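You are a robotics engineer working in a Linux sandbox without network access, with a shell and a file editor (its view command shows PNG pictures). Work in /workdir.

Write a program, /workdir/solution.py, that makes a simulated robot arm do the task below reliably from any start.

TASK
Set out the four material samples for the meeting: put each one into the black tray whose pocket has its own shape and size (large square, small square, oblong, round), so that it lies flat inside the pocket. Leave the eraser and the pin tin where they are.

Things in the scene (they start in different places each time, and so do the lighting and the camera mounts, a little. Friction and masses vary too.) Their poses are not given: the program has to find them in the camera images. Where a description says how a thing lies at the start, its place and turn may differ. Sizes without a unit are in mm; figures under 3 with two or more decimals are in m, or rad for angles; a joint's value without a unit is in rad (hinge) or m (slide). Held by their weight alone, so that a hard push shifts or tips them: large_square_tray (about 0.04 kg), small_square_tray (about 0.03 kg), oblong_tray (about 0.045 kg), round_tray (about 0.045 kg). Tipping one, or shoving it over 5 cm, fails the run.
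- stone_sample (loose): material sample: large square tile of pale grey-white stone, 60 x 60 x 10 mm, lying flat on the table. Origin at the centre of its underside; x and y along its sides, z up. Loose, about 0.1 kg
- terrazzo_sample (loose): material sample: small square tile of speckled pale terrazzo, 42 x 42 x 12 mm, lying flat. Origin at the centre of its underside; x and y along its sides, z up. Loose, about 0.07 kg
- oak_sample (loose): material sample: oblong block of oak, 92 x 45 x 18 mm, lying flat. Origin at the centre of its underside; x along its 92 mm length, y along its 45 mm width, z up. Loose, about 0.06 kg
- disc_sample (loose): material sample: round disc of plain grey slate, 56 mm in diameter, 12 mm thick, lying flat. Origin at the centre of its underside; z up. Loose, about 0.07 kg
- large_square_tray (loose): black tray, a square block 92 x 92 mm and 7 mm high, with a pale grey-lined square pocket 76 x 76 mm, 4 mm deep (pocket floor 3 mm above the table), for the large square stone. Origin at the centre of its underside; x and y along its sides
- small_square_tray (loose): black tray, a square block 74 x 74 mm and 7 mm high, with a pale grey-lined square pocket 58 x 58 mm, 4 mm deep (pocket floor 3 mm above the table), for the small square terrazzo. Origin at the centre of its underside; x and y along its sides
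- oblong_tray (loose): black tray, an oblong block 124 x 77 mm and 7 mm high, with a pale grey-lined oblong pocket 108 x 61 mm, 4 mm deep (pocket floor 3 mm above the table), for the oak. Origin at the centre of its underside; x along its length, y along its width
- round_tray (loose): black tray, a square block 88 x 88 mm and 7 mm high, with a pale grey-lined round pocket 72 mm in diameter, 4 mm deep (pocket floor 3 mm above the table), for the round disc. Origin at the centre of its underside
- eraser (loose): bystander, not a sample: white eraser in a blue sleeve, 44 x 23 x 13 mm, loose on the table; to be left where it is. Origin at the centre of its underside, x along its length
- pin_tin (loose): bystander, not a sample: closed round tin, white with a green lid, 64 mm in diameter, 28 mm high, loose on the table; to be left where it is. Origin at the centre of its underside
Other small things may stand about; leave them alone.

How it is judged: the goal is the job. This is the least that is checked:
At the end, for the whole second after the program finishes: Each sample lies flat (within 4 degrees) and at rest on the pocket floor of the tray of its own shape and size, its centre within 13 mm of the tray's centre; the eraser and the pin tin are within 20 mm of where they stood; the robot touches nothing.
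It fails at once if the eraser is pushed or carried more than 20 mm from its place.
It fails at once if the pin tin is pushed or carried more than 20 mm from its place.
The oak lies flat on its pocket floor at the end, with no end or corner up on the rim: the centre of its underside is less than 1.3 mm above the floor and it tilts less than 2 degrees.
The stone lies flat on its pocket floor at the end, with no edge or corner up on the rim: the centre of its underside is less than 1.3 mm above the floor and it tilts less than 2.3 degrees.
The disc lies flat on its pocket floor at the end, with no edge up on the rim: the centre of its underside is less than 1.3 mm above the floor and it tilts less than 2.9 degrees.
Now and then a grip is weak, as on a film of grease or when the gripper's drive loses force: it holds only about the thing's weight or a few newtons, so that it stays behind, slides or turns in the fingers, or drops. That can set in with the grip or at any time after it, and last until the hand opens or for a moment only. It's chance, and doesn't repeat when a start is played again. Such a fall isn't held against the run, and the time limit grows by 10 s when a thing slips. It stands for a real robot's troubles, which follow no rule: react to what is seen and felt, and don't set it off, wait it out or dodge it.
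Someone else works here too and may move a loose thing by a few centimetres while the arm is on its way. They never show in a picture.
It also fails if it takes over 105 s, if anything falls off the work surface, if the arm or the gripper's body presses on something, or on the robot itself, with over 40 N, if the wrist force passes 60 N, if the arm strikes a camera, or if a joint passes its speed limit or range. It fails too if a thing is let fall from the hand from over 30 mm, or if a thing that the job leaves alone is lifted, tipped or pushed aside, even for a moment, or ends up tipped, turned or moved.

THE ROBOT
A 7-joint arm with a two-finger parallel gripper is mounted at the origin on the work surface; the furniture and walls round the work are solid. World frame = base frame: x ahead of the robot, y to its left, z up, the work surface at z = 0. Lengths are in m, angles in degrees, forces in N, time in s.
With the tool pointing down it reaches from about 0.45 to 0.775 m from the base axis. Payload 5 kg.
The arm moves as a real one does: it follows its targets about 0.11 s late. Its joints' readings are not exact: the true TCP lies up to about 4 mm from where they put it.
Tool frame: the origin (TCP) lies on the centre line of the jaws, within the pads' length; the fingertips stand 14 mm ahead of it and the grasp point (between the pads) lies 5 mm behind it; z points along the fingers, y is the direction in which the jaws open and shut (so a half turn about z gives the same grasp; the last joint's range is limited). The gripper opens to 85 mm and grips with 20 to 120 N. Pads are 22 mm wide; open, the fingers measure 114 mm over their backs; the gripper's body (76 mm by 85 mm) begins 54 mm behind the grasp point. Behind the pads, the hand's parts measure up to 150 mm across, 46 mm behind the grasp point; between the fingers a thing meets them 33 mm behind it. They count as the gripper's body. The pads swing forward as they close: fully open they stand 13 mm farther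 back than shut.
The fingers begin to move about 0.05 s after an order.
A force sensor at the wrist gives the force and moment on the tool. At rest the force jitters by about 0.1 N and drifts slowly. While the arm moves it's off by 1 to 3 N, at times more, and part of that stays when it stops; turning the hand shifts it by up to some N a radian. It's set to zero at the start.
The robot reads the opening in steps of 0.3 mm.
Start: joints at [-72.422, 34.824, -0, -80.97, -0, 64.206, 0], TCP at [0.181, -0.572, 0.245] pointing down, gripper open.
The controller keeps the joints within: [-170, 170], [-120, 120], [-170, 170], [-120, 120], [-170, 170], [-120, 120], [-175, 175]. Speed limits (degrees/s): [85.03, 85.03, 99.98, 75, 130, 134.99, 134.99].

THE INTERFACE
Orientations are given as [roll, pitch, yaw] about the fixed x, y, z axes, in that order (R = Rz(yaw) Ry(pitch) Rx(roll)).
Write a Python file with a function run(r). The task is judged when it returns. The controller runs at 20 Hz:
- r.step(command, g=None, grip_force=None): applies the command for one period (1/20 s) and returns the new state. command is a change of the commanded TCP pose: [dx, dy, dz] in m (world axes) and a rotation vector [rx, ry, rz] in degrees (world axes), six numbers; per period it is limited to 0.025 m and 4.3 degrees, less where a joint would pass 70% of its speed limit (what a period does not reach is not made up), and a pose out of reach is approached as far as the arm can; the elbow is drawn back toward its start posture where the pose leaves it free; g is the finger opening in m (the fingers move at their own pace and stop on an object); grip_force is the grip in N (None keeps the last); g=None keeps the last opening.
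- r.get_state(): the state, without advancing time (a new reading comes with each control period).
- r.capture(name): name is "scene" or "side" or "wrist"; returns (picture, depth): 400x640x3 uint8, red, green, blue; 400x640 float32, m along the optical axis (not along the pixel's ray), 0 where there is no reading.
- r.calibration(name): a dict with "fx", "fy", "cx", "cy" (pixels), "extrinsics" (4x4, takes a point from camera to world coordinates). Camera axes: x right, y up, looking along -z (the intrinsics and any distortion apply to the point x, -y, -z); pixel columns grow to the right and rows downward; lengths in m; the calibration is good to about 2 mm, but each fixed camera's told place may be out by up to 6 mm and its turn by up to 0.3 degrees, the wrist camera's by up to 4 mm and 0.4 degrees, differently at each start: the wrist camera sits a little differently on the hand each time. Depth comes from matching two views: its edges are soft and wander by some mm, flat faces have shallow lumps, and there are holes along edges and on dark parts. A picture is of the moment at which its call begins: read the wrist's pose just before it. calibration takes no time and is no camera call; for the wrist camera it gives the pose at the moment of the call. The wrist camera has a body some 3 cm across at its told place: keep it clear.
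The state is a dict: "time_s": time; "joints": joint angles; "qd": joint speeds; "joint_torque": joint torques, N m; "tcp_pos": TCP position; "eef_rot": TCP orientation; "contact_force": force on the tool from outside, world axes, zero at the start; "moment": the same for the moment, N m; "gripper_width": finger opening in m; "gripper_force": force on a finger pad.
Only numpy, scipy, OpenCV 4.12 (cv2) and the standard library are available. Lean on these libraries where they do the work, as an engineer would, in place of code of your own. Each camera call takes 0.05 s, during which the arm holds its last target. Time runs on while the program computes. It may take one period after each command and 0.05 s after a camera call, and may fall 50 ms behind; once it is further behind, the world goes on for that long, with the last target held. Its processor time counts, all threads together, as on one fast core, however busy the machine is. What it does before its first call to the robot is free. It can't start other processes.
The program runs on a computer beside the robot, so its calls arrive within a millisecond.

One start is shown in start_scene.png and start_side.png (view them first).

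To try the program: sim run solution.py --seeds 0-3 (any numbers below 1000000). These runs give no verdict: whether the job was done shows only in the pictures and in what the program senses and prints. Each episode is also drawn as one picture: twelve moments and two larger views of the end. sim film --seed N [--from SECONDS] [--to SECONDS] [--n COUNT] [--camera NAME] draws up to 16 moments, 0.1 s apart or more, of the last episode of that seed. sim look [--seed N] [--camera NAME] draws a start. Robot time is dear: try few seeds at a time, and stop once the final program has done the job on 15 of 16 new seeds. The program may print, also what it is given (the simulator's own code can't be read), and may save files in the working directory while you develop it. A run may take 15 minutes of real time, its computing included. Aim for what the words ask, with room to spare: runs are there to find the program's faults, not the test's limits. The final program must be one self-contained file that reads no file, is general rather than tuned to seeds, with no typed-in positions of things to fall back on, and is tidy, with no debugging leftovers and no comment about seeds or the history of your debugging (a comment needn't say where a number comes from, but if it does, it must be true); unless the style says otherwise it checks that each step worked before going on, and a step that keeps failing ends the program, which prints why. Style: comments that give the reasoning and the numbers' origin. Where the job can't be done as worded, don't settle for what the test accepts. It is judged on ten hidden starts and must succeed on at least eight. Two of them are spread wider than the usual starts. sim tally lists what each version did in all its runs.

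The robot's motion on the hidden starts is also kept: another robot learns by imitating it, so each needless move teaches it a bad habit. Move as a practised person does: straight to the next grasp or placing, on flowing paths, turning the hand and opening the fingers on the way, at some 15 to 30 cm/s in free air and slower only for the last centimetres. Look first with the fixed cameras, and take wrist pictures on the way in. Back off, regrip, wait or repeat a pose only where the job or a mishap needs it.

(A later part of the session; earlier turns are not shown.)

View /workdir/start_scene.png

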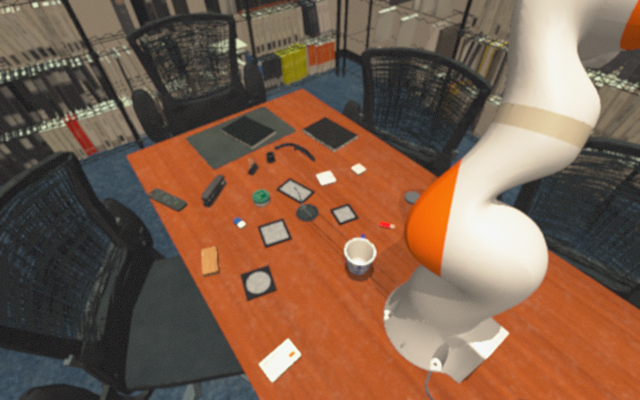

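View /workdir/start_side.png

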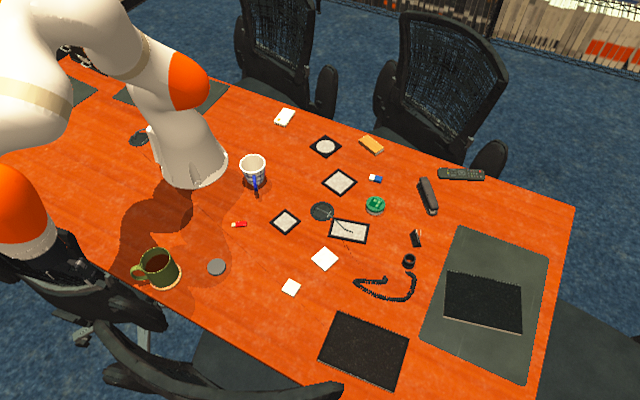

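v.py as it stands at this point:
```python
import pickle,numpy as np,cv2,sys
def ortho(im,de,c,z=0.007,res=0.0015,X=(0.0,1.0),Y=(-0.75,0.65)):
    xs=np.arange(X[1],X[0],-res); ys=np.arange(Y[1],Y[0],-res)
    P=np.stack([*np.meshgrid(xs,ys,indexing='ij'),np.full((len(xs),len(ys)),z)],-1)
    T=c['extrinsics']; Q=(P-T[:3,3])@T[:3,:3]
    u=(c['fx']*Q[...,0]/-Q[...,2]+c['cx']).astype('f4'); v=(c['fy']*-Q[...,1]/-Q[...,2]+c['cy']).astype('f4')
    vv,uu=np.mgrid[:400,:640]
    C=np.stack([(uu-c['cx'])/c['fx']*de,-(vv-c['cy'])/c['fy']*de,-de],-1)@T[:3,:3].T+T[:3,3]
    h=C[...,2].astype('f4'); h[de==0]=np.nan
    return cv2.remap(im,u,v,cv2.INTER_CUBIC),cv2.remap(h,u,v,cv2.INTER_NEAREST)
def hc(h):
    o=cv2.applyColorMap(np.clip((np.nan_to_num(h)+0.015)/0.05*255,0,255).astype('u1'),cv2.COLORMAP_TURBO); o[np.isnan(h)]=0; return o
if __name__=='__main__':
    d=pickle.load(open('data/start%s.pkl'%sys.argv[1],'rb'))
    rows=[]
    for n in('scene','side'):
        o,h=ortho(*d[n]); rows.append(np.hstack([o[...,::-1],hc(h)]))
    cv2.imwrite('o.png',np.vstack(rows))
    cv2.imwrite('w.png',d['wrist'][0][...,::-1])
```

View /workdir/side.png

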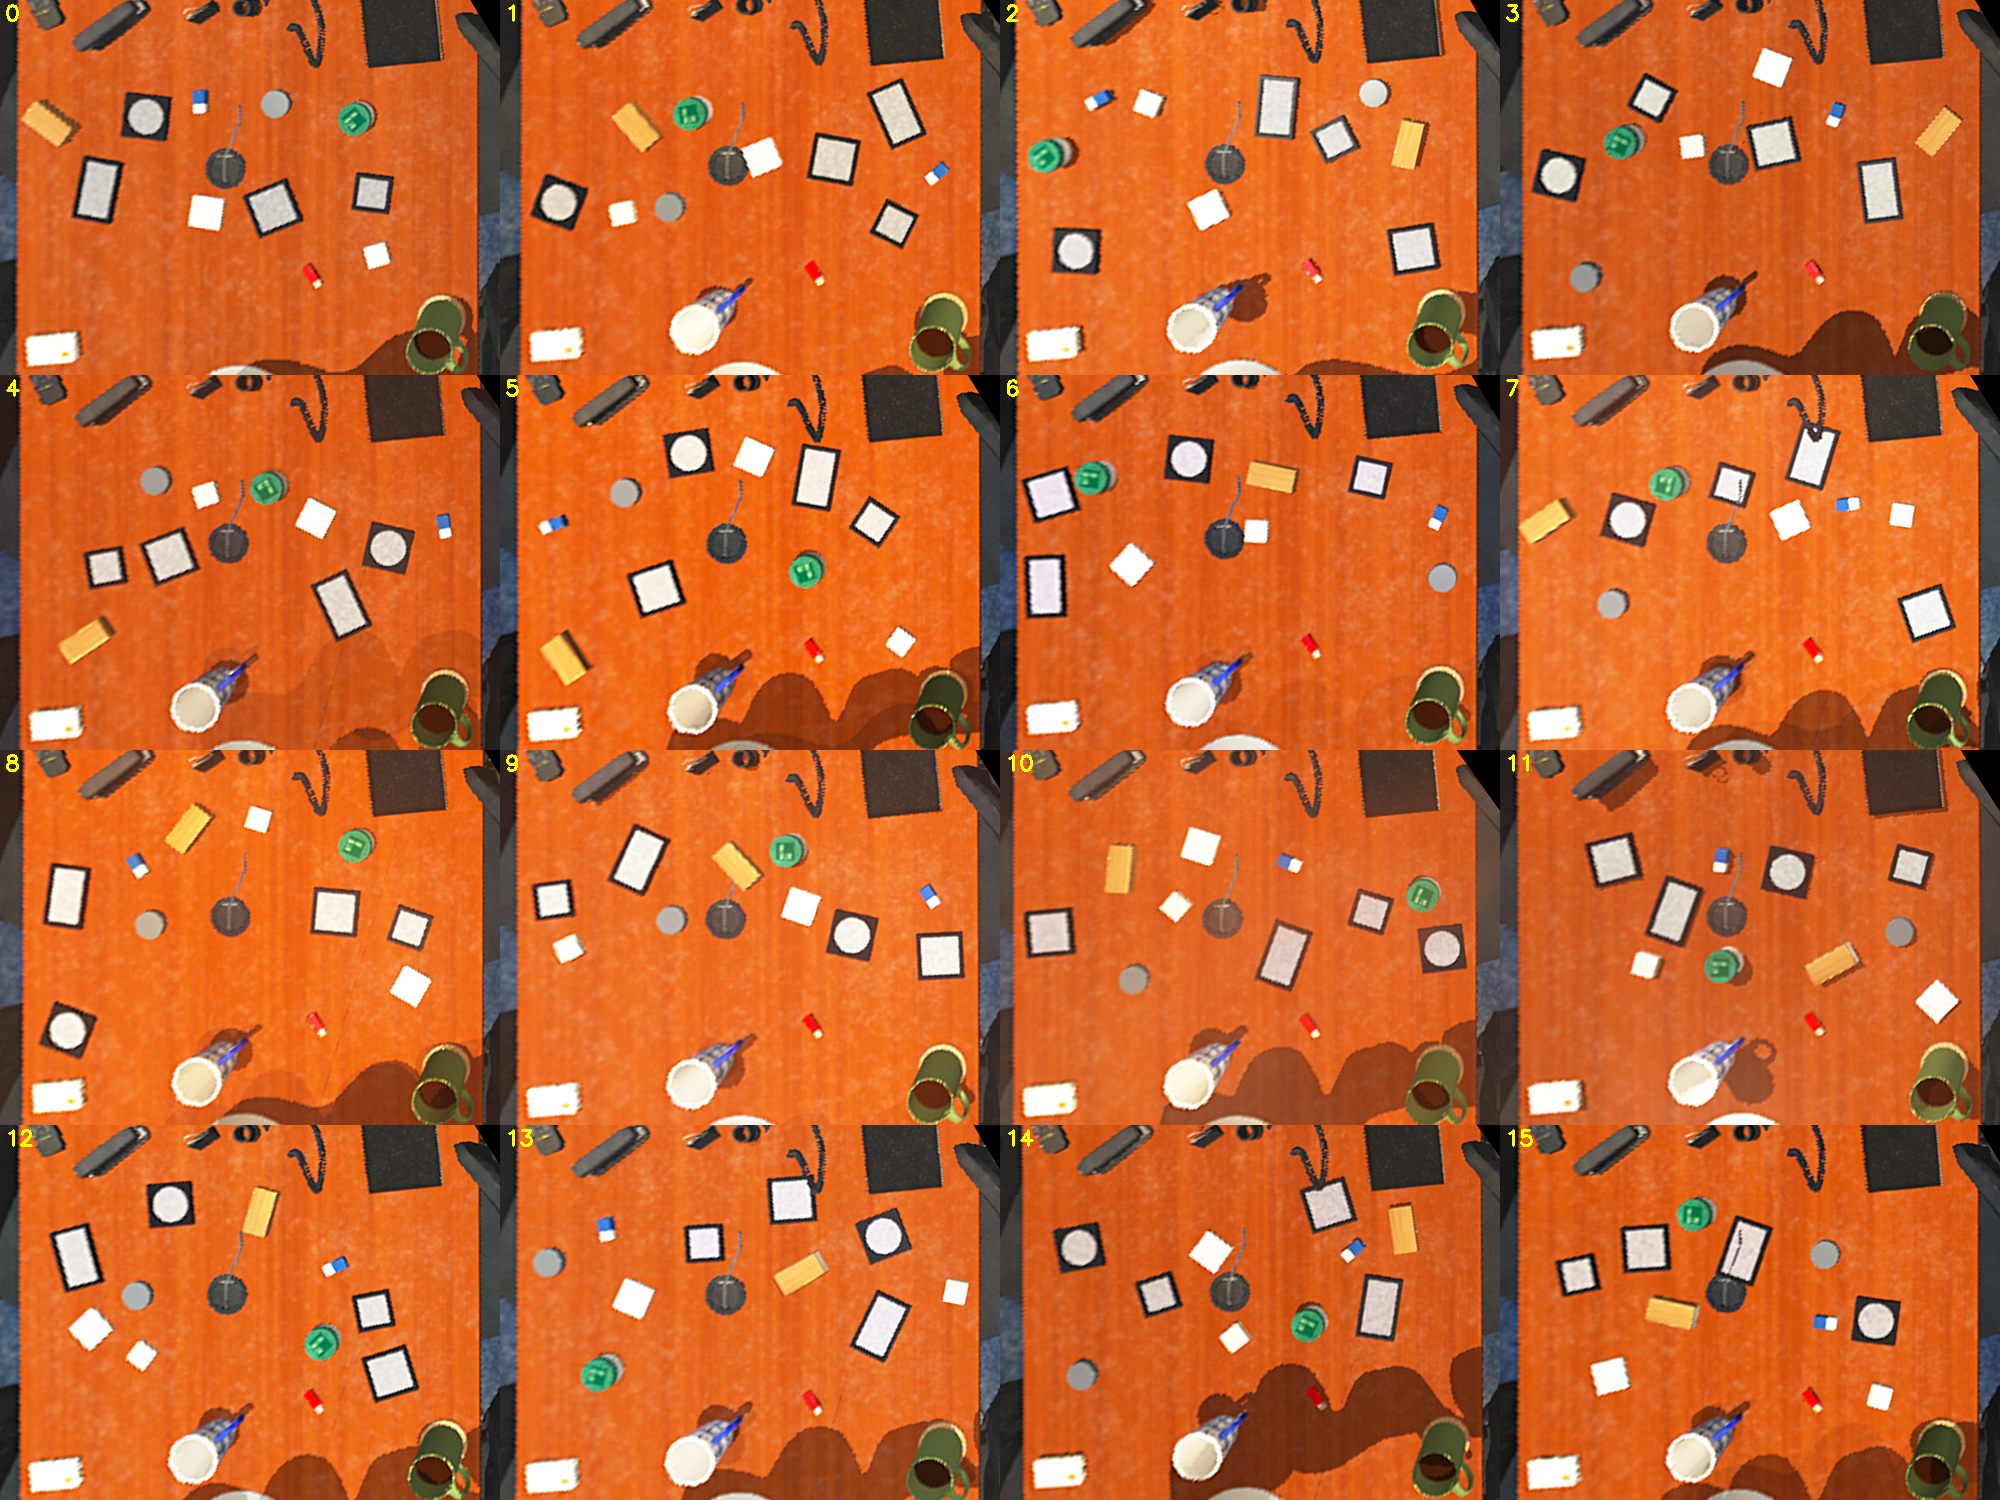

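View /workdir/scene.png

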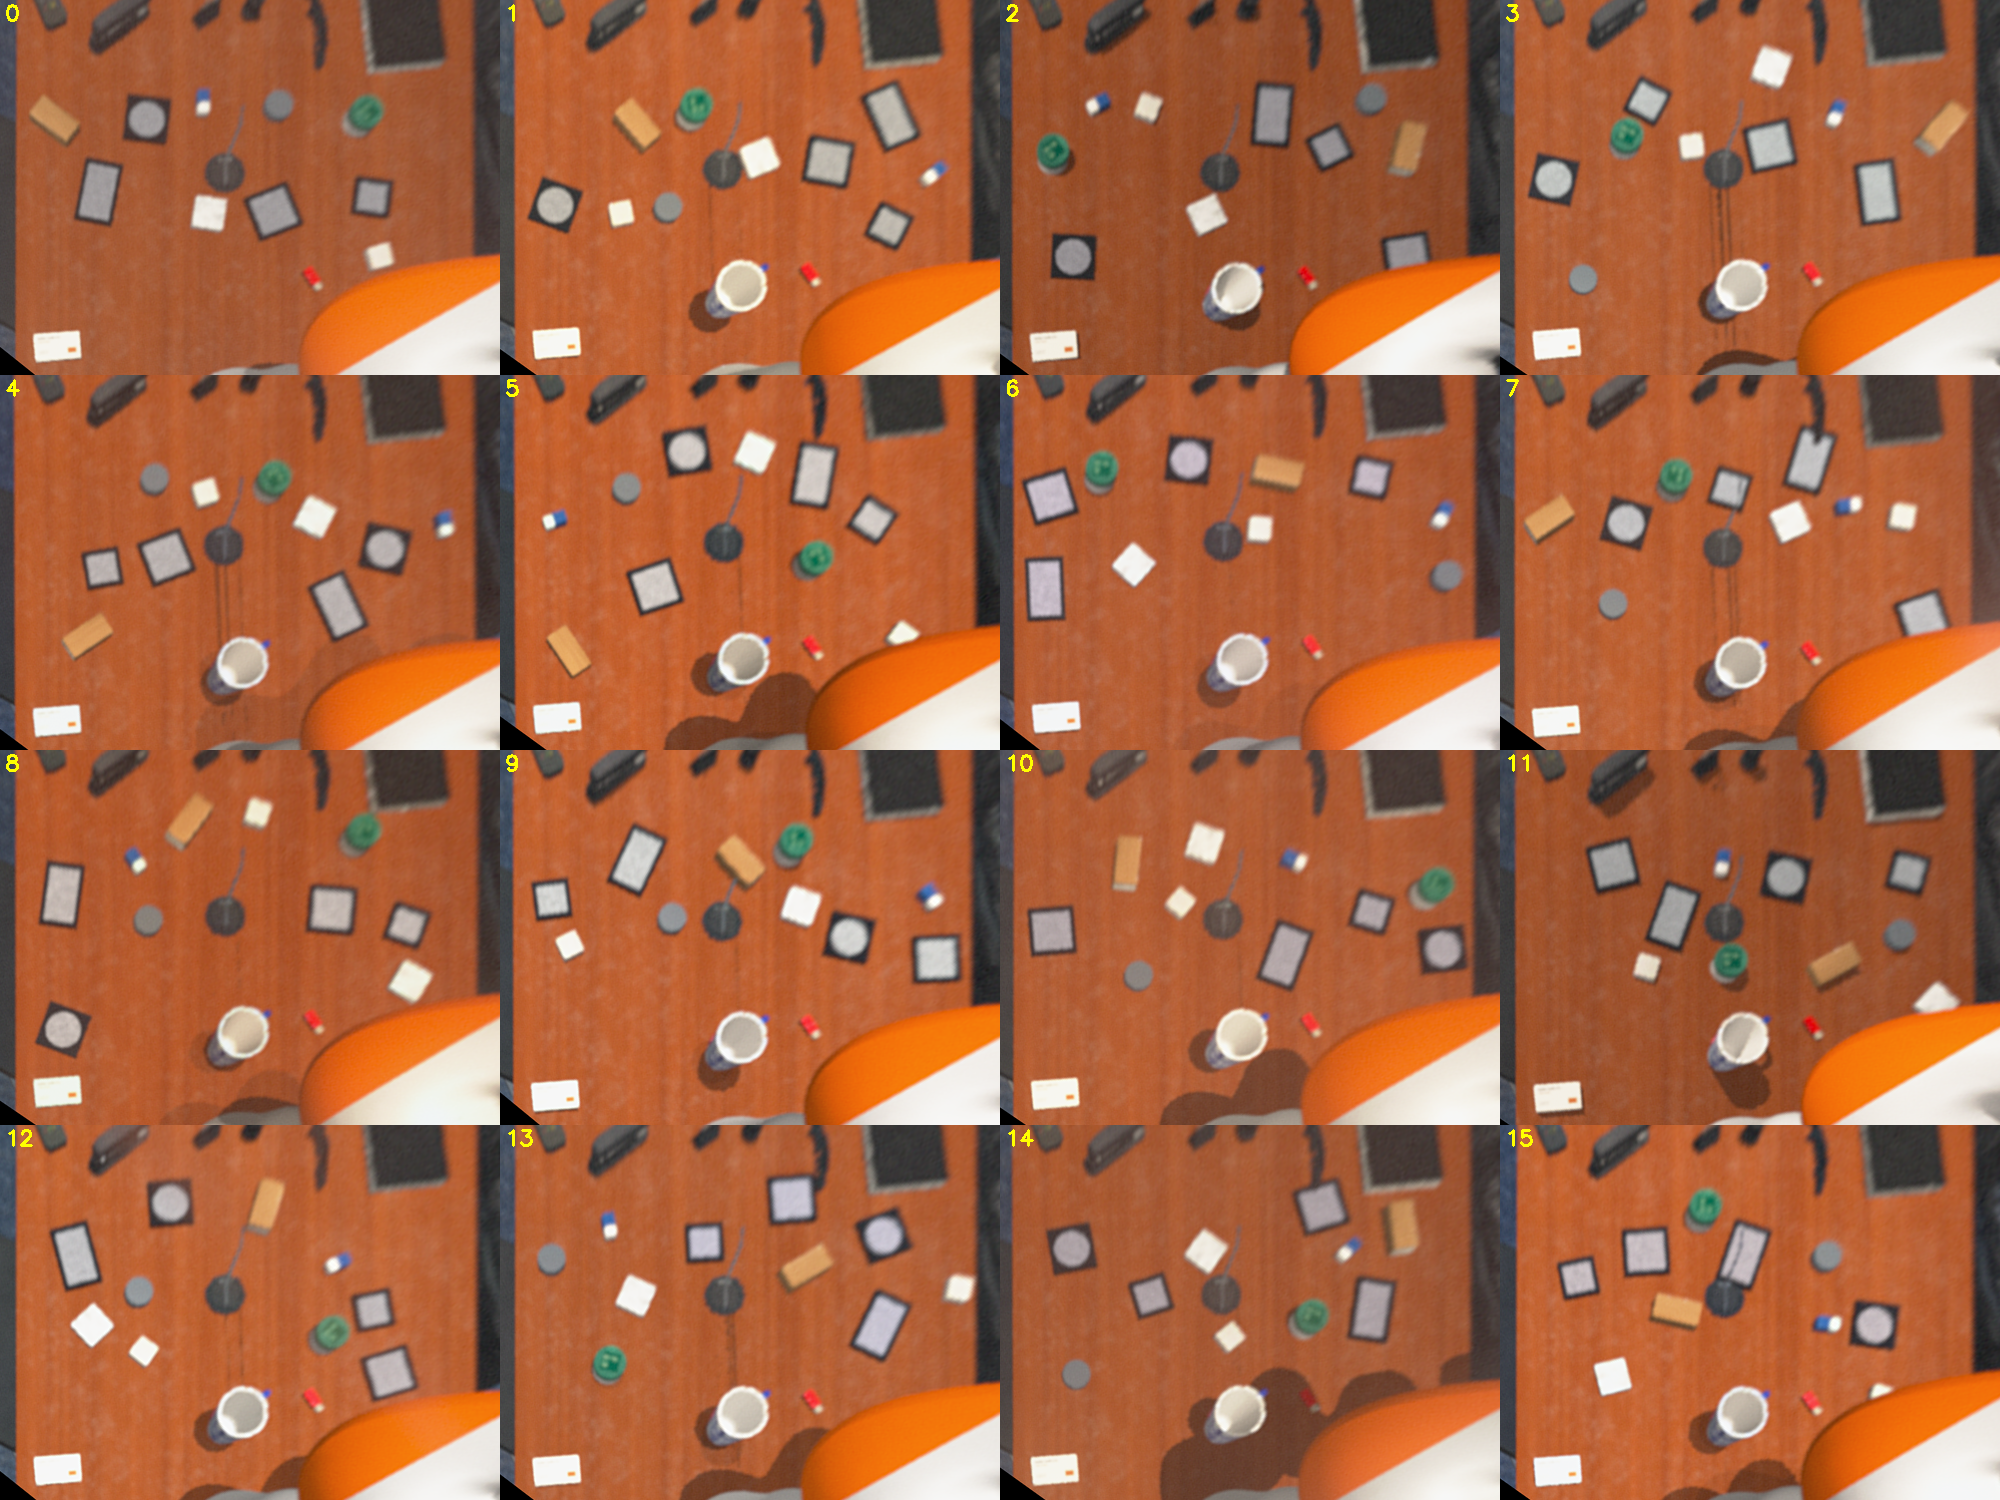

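```bash
cd /workdir; cat > probe.py <<'E'
import numpy as np, pickle, time
from scipy.spatial.transform import Rotation as Ro
def run(r):
    s=r.get_state(); log=[]; shots=[]
    cmd=np.array(s['tcp_pos']); yaw=[s['eef_rot'][2]]
    def step(d,dy=0,**k):
        s=r.step([*d,0,0,dy],**k); cmd[:]+=d; yaw[0]+=dy; log.append((s,cmd.copy())); return s
    def go(p,y,v=0.2,**k):
        d=np.array(p)-cmd; dy=y-yaw[0]; n=int(max(np.linalg.norm(d)/v*20,abs(dy)/2.2,2)*1.5)
        w=np.diff((1-np.cos(np.linspace(0,np.pi,n+1)))/2)
        for a in w: step(d*a,dy*a,**k)
        for i in range(6): s=step(np.zeros(3))
        return s
    def shot(t):
        s=r.get_state(); c=r.calibration('wrist'); im,de=r.capture('wrist'); shots.append((t,s,im,de,c))
    shot('start')
    go([0.45,-0.3,0.2],-30); shot('a')
    go([0.426,0.063,0.15],-8); shot('b')
    go([0.426,0.063,0.08],-8); shot('c')
    go([0.426,0.063,0.04],-8); shot('d')
    go([0.426,0.063,0.015],-8); shot('e')
    f0=r.get_state()['contact_force'][2]
    for i in range(60):
        s=step(np.array([0,0,-0.0004]))
        print('%.4f %.4f %.2f'%(cmd[2],s['tcp_pos'][2],s['contact_force'][2]-f0),end=' | ')
        if s['contact_force'][2]-f0>6: break
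    go([0.426,0.063,0.017],-8)
    for i in range(16):
        s=step(np.zeros(3),g=0.0,grip_force=40); print('%.4f %.1f'%(s['gripper_width'],s['gripper_force']),s['contact_force'].round(1))
    shot('f')
    go([0.426,0.063,0.10],-8); shot('g')
    go([0.433,-0.062,0.10],22); shot('h')
    go([0.433,-0.062,0.06],22); shot('i')
    go([0.433,-0.062,0.03],22); shot('j')
    f0=r.get_state()['contact_force'][2]
    for i in range(40):
        s=step(np.array([0,0,-0.0007]))
        print('%.4f %.4f %.2f'%(cmd[2],s['tcp_pos'][2],s['contact_force'][2]-f0),end=' | ')
        if s['contact_force'][2]-f0>4: break
    for i in range(10):
        s=step(np.zeros(3),g=0.075); print('%.4f %.1f'%(s['gripper_width'],s['gripper_force']),s['contact_force'].round(1))
    go([0.433,-0.062,0.10],22,g=0.085); shot('k')
    go([0.6,0.3,0.13],22); shot('l')
    go([0.64,-0.05,0.13],0); shot('m')
    pickle.dump((log,shots),open('/workdir/data/probe.pkl','wb'))
E
sim run probe.py --seeds 0
cat > pv.py <<'E'
from v import *
log,shots=pickle.load(open('data/probe.pkl','rb'))
def H(de,c):
    T=c['extrinsics']; vv,uu=np.mgrid[:400,:640]
    C=np.stack([(uu-c['cx'])/c['fx']*de,-(vv-c['cy'])/c['fy']*de,-de],-1)@T[:3,:3].T+T[:3,3]
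    h=C[...,2]; h[de==0]=np.nan; return h
t=[]
for n,s,im,de,c in shots:
    h=H(de,c); print(n,s['tcp_pos'].round(4),np.nanmedian(h[:150]),np.nanstd(h[20:60,200:260]),de[de>0].min())
    t.append(np.hstack([im[...,::-1],hc(h)]))
cv2.imwrite('o.png',np.vstack([t[i] for i in (2,3,4,6)]))
cv2.imwrite('w.png',np.vstack([t[i] for i in (8,9,11,12,13)]))
E
python3 pv.py
```

View /workdir/o.png

View /workdir/w.png

```text
seed 0: ran (24.65 s)
  peaks (forces smoothed over 0.04 s; joint_speed as a share of its limit): {'wrist_N': 46.96, 'joint_speed': 0.47}
  printed:
    0.0146 0.0150 0.40 | 0.0142 0.0148 0.29 | 0.0138 0.0145 0.28 | 0.0134 0.0142 0.07 | 0.0130 0.0138 -0.04 | 0.0126 0.0134 0.03 | 0.0122 0.0130 -0.11 | 0.0118 0.0126 0.05 | 0.0114 0.0122 0.07 | 0.0110 0.0118 -0.02 | 0.0106 0.0114 -0.13 | 0.0102 0.0110 -0.10 | 0.0098 0.0106 -0.03 | 0.0094 0.0101 0.25 | 0.0090 0.0098 0.09 | 0.0086 0.0094 0.05 | 0.0082 0.0090 0.09 | 0.0078 0.0086 -0.00 | 0.0074 0.0082 0.19 | 0.0070 0.0078 0.10 | 0.0066 0.0074 0.08 | 0.0062 0.0069 0.14 | 0.0058 0.0066 0.14 | 0.0054 0.0062 0.07 | 0.0050 0.0058 0.00 | 0.0046 0.0054 0.29 | 0.0042 0.0050 0.14 | 0.0038 0.0045 0.02 | 0.0034 0.0042 0.01 | 0.0030 0.0038 0.04 | 0.0026 0.0034 0.27 | 0.0022 0.0030 0.03 | 0.0018 0.0026 0.14 | 0.0014 0.0022 0.01 | 0.0010 0.0019 28.74 | 0.0855 0.0 [-2.5 -0.9 -0. ]
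    0.0798 0.0 [-2.5 -0.9  0.2]
    0.0732 0.0 [-2.5 -0.9 -0. ]
    0.0663 0.0 [-2.5 -0.9  0. ]
    0.0591 19.4 [-5.   0.9 28.9]
    0.0583 37.0 [-7.1 -1.6 25.3]
    0.0583 37.5 [-6.9 -1.5 23.7]
    0.0583 37.5 [-6.9 -1.4 23.6]
    0.0583 37.5 [-6.9 -1.4 23.5]
    0.0583 37.5 [-6.8 -1.4 23.5]
    0.0583 37.5 [-6.9 -1.4 23.5]
    0.0583 37.5 [-6.9 -1.5 23.6]
    0.0583 37.5 [-6.9 -1.4 23.4]
    0.0583 37.5 [-6.8 -1.5 23.5]
    0.0583 37.5 [-6.9 -1.5 23.5]
    0.0583 37.5 [-6.9 -1.5 23.6]
    0.0293 0.0300 0.30 | 0.0286 0.0297 0.22 | 0.0279 0.0292 0.02 | 0.0272 0.0285 0.37 | 0.0265 0.0278 0.34 | 0.0258 0.0271 0.04 | 0.0251 0.0264 0.13 | 0.0244 0.0257 0.16 | 0.0237 0.0251 0.02 | 0.0230 0.0243 -0.02 | 0.0223 0.0237 0.26 | 0.0216 0.0229 0.28 | 0.0209 0.0223 0.29 | 0.0202 0.0215 -0.06 | 0.0195 0.0208 0.27 | 0.0188 0.0202 35.50 | 0.0580 50.8 [-14.5  -0.3  65.7]
    0.0637 0.0 [-2.2 -2.4 -0.4]
    0.0709 0.0 [-3.  -2.1 -0.2]
    0.0749 0.0 [-3.  -2.1 -0.1]
    0.0749 0.0 [-3.  -2.2 -0.1]
    0.0749 0.0 [-3.  -2.1 -0. ]
    0.0749 0.0 [-3.  -2.2  0. ]
    0.0749 0.0 [-3.1 -2.2 -0. ]
    0.0749 0.0 [-2.9 -2.1  0.1]
    0.0749 0.0 [-3.1 -2.2 -0. ]
seed 0 drawn, picture: /workdir/pics/film_19_0.png
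1 run
start [ 0.1812 -0.572   0.2453] -0.7158651981015409 0.007591201873156448 0.062171005
a [ 0.45 -0.3   0.2 ] 0.0020841484323793624 0.0009270252621807603 0.06226297
b [0.426 0.063 0.15 ] 0.0021132718443334086 0.0007782758081431874 0.062209014
c [0.4259 0.0631 0.08  ] 0.0022936928227022813 0.000717779836041194 0.061935257
d [0.4259 0.063  0.04  ] 0.0024812431773455768 0.0006980033251749988 0.06207285
e [0.4259 0.063  0.015 ] 0.0025665232518906483 0.0006844548273178698 0.062160827
f [0.426  0.063  0.0173] 0.0025397003495282178 0.0006865696419673195 0.062502705
g [0.4259 0.0631 0.1   ] 0.0022761466798753016 0.0007107545810146574 0.06231211
h [ 0.4329 -0.062   0.1   ] 0.0018333626937032943 0.0011929008438184903 0.062383592
i [ 0.4329 -0.0619  0.06  ] 0.0019379823173698851 0.001325195049599922 0.062229436
j [ 0.4329 -0.0619  0.03  ] 0.0020248314403353562 0.0007426019889115558 0.061814614
k [ 0.433 -0.062  0.1  ] 0.0018686694114525004 0.0012024275143854794 0.0623411
l [0.6  0.3  0.13] 0.002292051768834069 0.0007405660358274084 0.062188722
m [ 0.64 -0.05  0.13] 0.0028036186862146484 0.0007420291669087965 0.062403113
```

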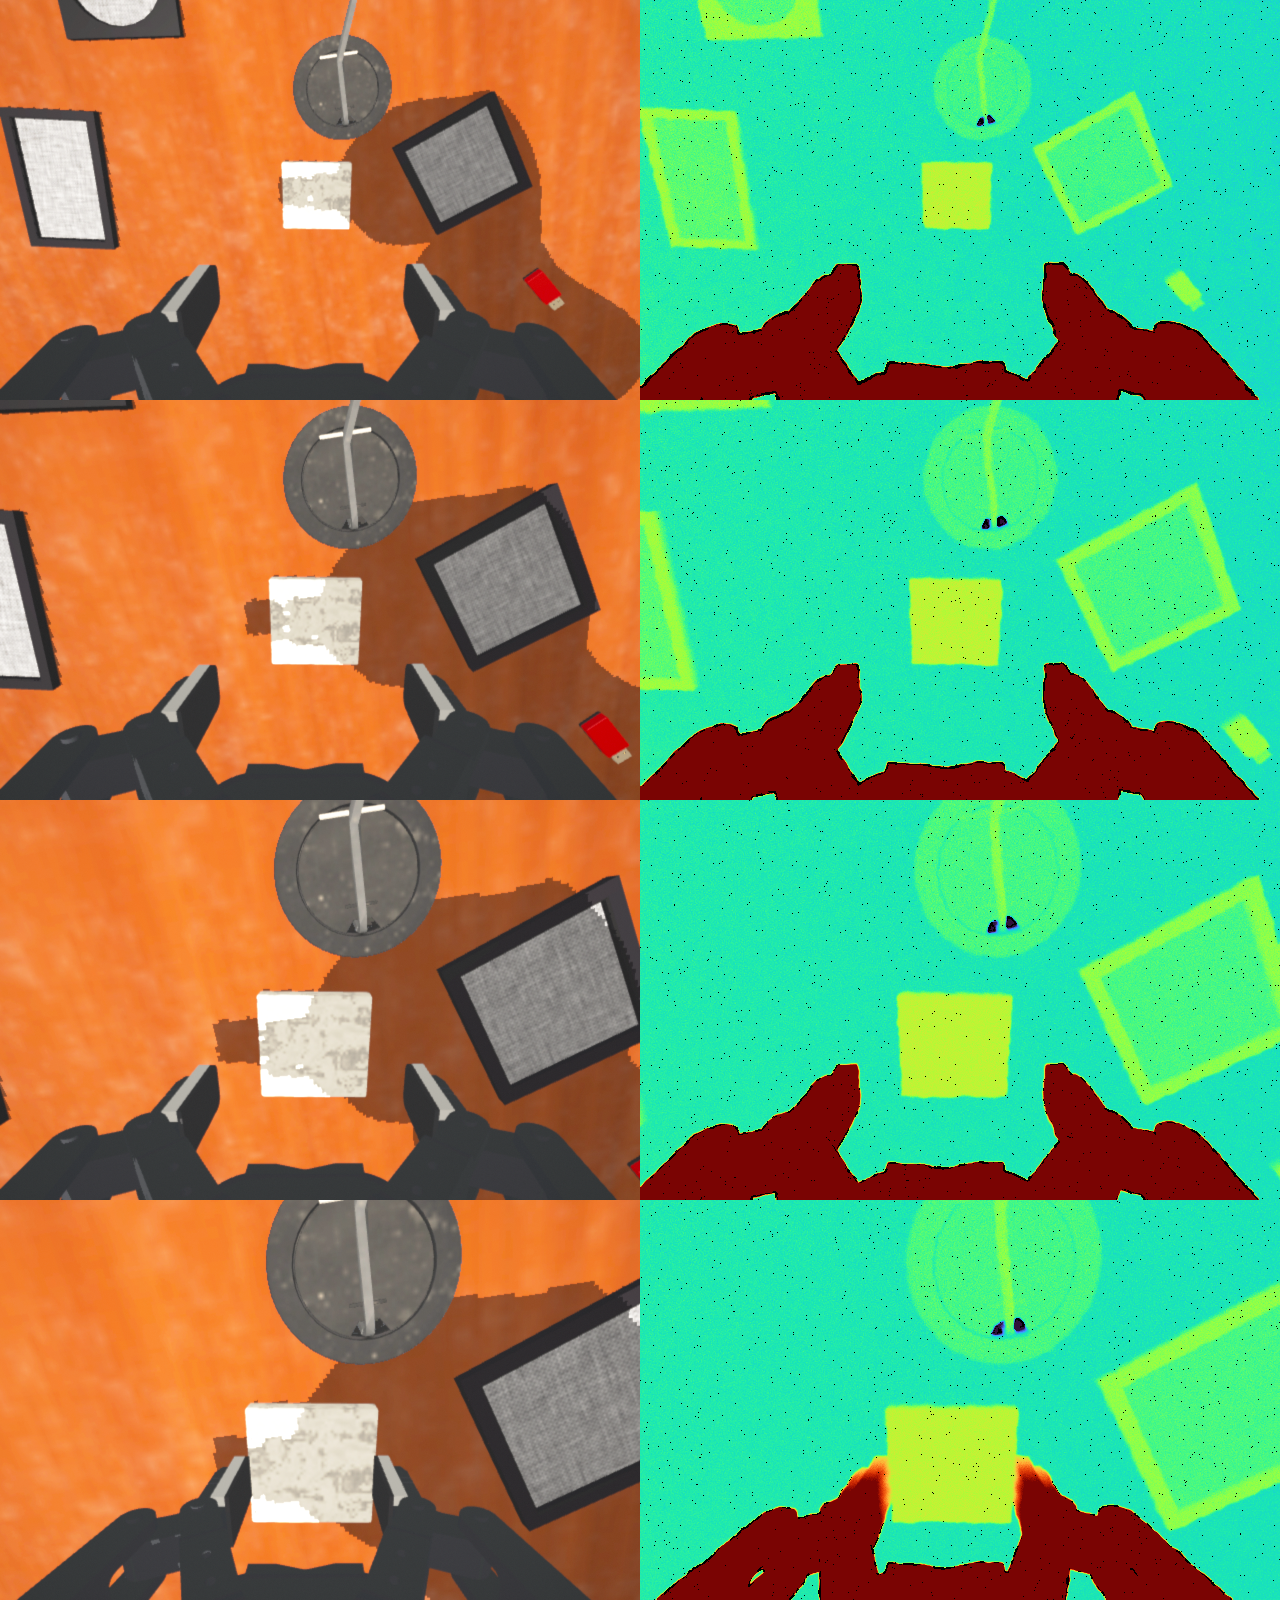

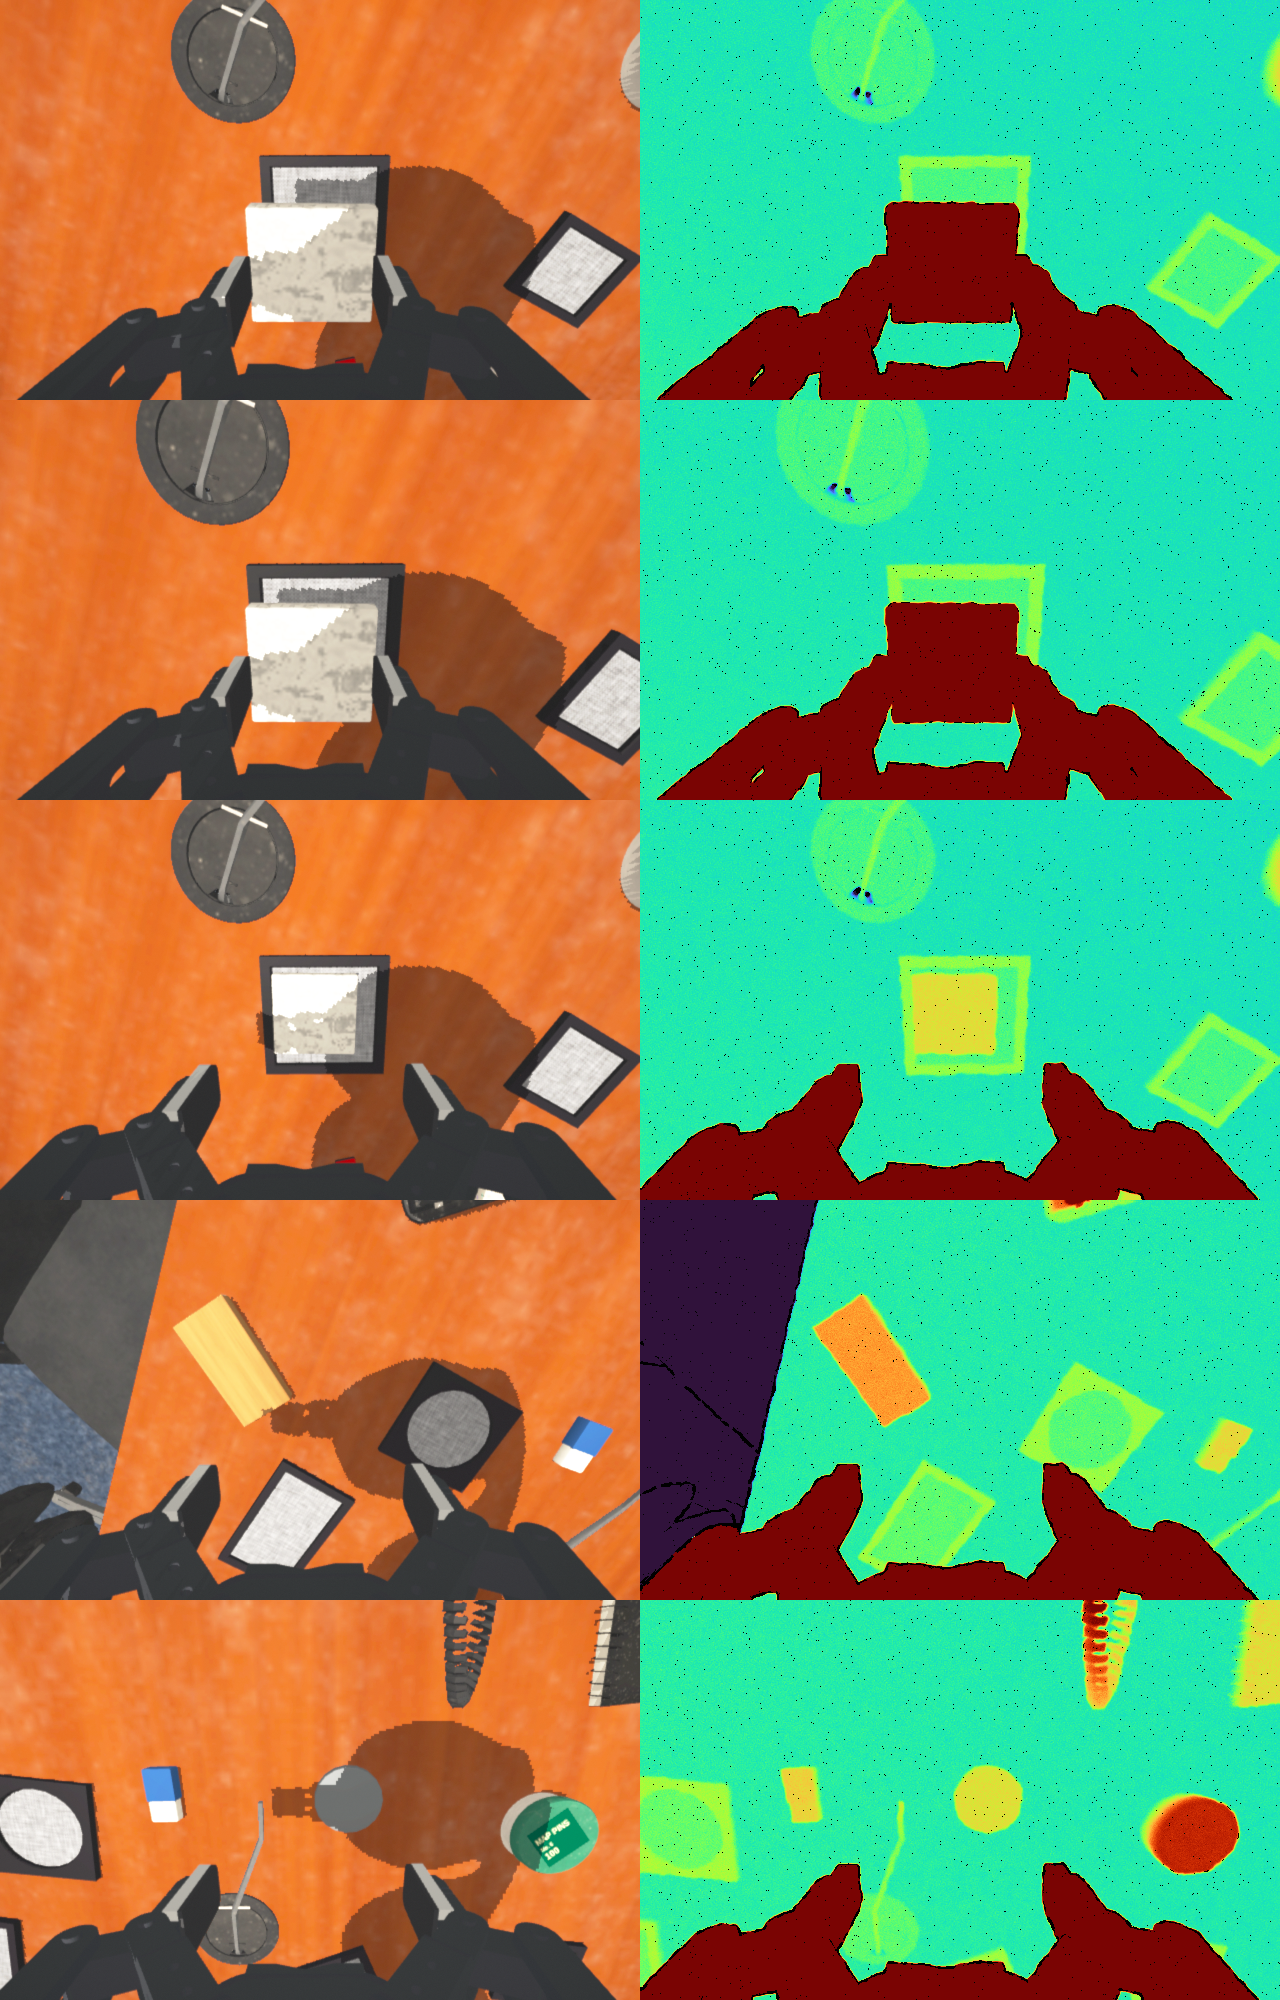

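```bash
cd /workdir; cat > f.py <<'E'
from v import *
from scipy.spatial.transform import Rotation as Ro
def cloud(s,de,c):
    T=c['extrinsics']; vv,uu=np.mgrid[:400,:640]
    C=np.stack([(uu-c['cx'])/c['fx']*de,-(vv-c['cy'])/c['fy']*de,-de],-1)@T[:3,:3].T+T[:3,3]
    R=Ro.from_euler('xyz',s['eef_rot'],degrees=True).as_matrix()
    return (C-s['tcp_pos'])@R, (T[:3,3]-s['tcp_pos'])@R
if __name__=='__main__':
  img=np.full((1400,2000,3),255,'u1'); t=[]
  for k,sd in enumerate((0,1,2,3)):
    d=pickle.load(open('data/start%s.pkl'%sd,'rb')); im,de,c=d['wrist']
    P,o=cloud(d['state'],de,c); print(o); m=(de>0)&(de<0.16); Q=P[m]*1000
    col=[(0,0,255),(0,160,0),(255,0,0),(0,0,0)][k]
    for q in Q[::1]:
        img[int(100+(q[2]+70)*7)%1400, int(650+q[1]*7)%2000]=col
        if abs(q[1])<50: img[int(100+(q[2]+70)*7)%1400, int(1650+q[0]*7)%2000]=col
        img[int(1100+q[0]*7)%1400, int(650+q[1]*7)%2000]=col
    z=cv2.applyColorMap(np.clip((P[...,2]+0.08)/0.09*255,0,255).astype('u1'),cv2.COLORMAP_TURBO); z[~m]=0
    t.append(np.hstack([cv2.resize(im[250:,120:520,::-1],None,fx=2.4,fy=2.4),cv2.resize(z[250:,120:520],None,fx=2.4,fy=2.4)]))
  cv2.imwrite('o.png',img); cv2.imwrite('w.png',np.vstack(t))
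E
python3 f.py
```

View /workdir/o.png

View /workdir/w.png

```text
[ 0.07242342  0.00671273 -0.12802697]
[ 0.07244985  0.00671367 -0.12806971]
[ 0.07244457  0.00675161 -0.1280562 ]
[ 0.07243878  0.00671985 -0.12805333]
```

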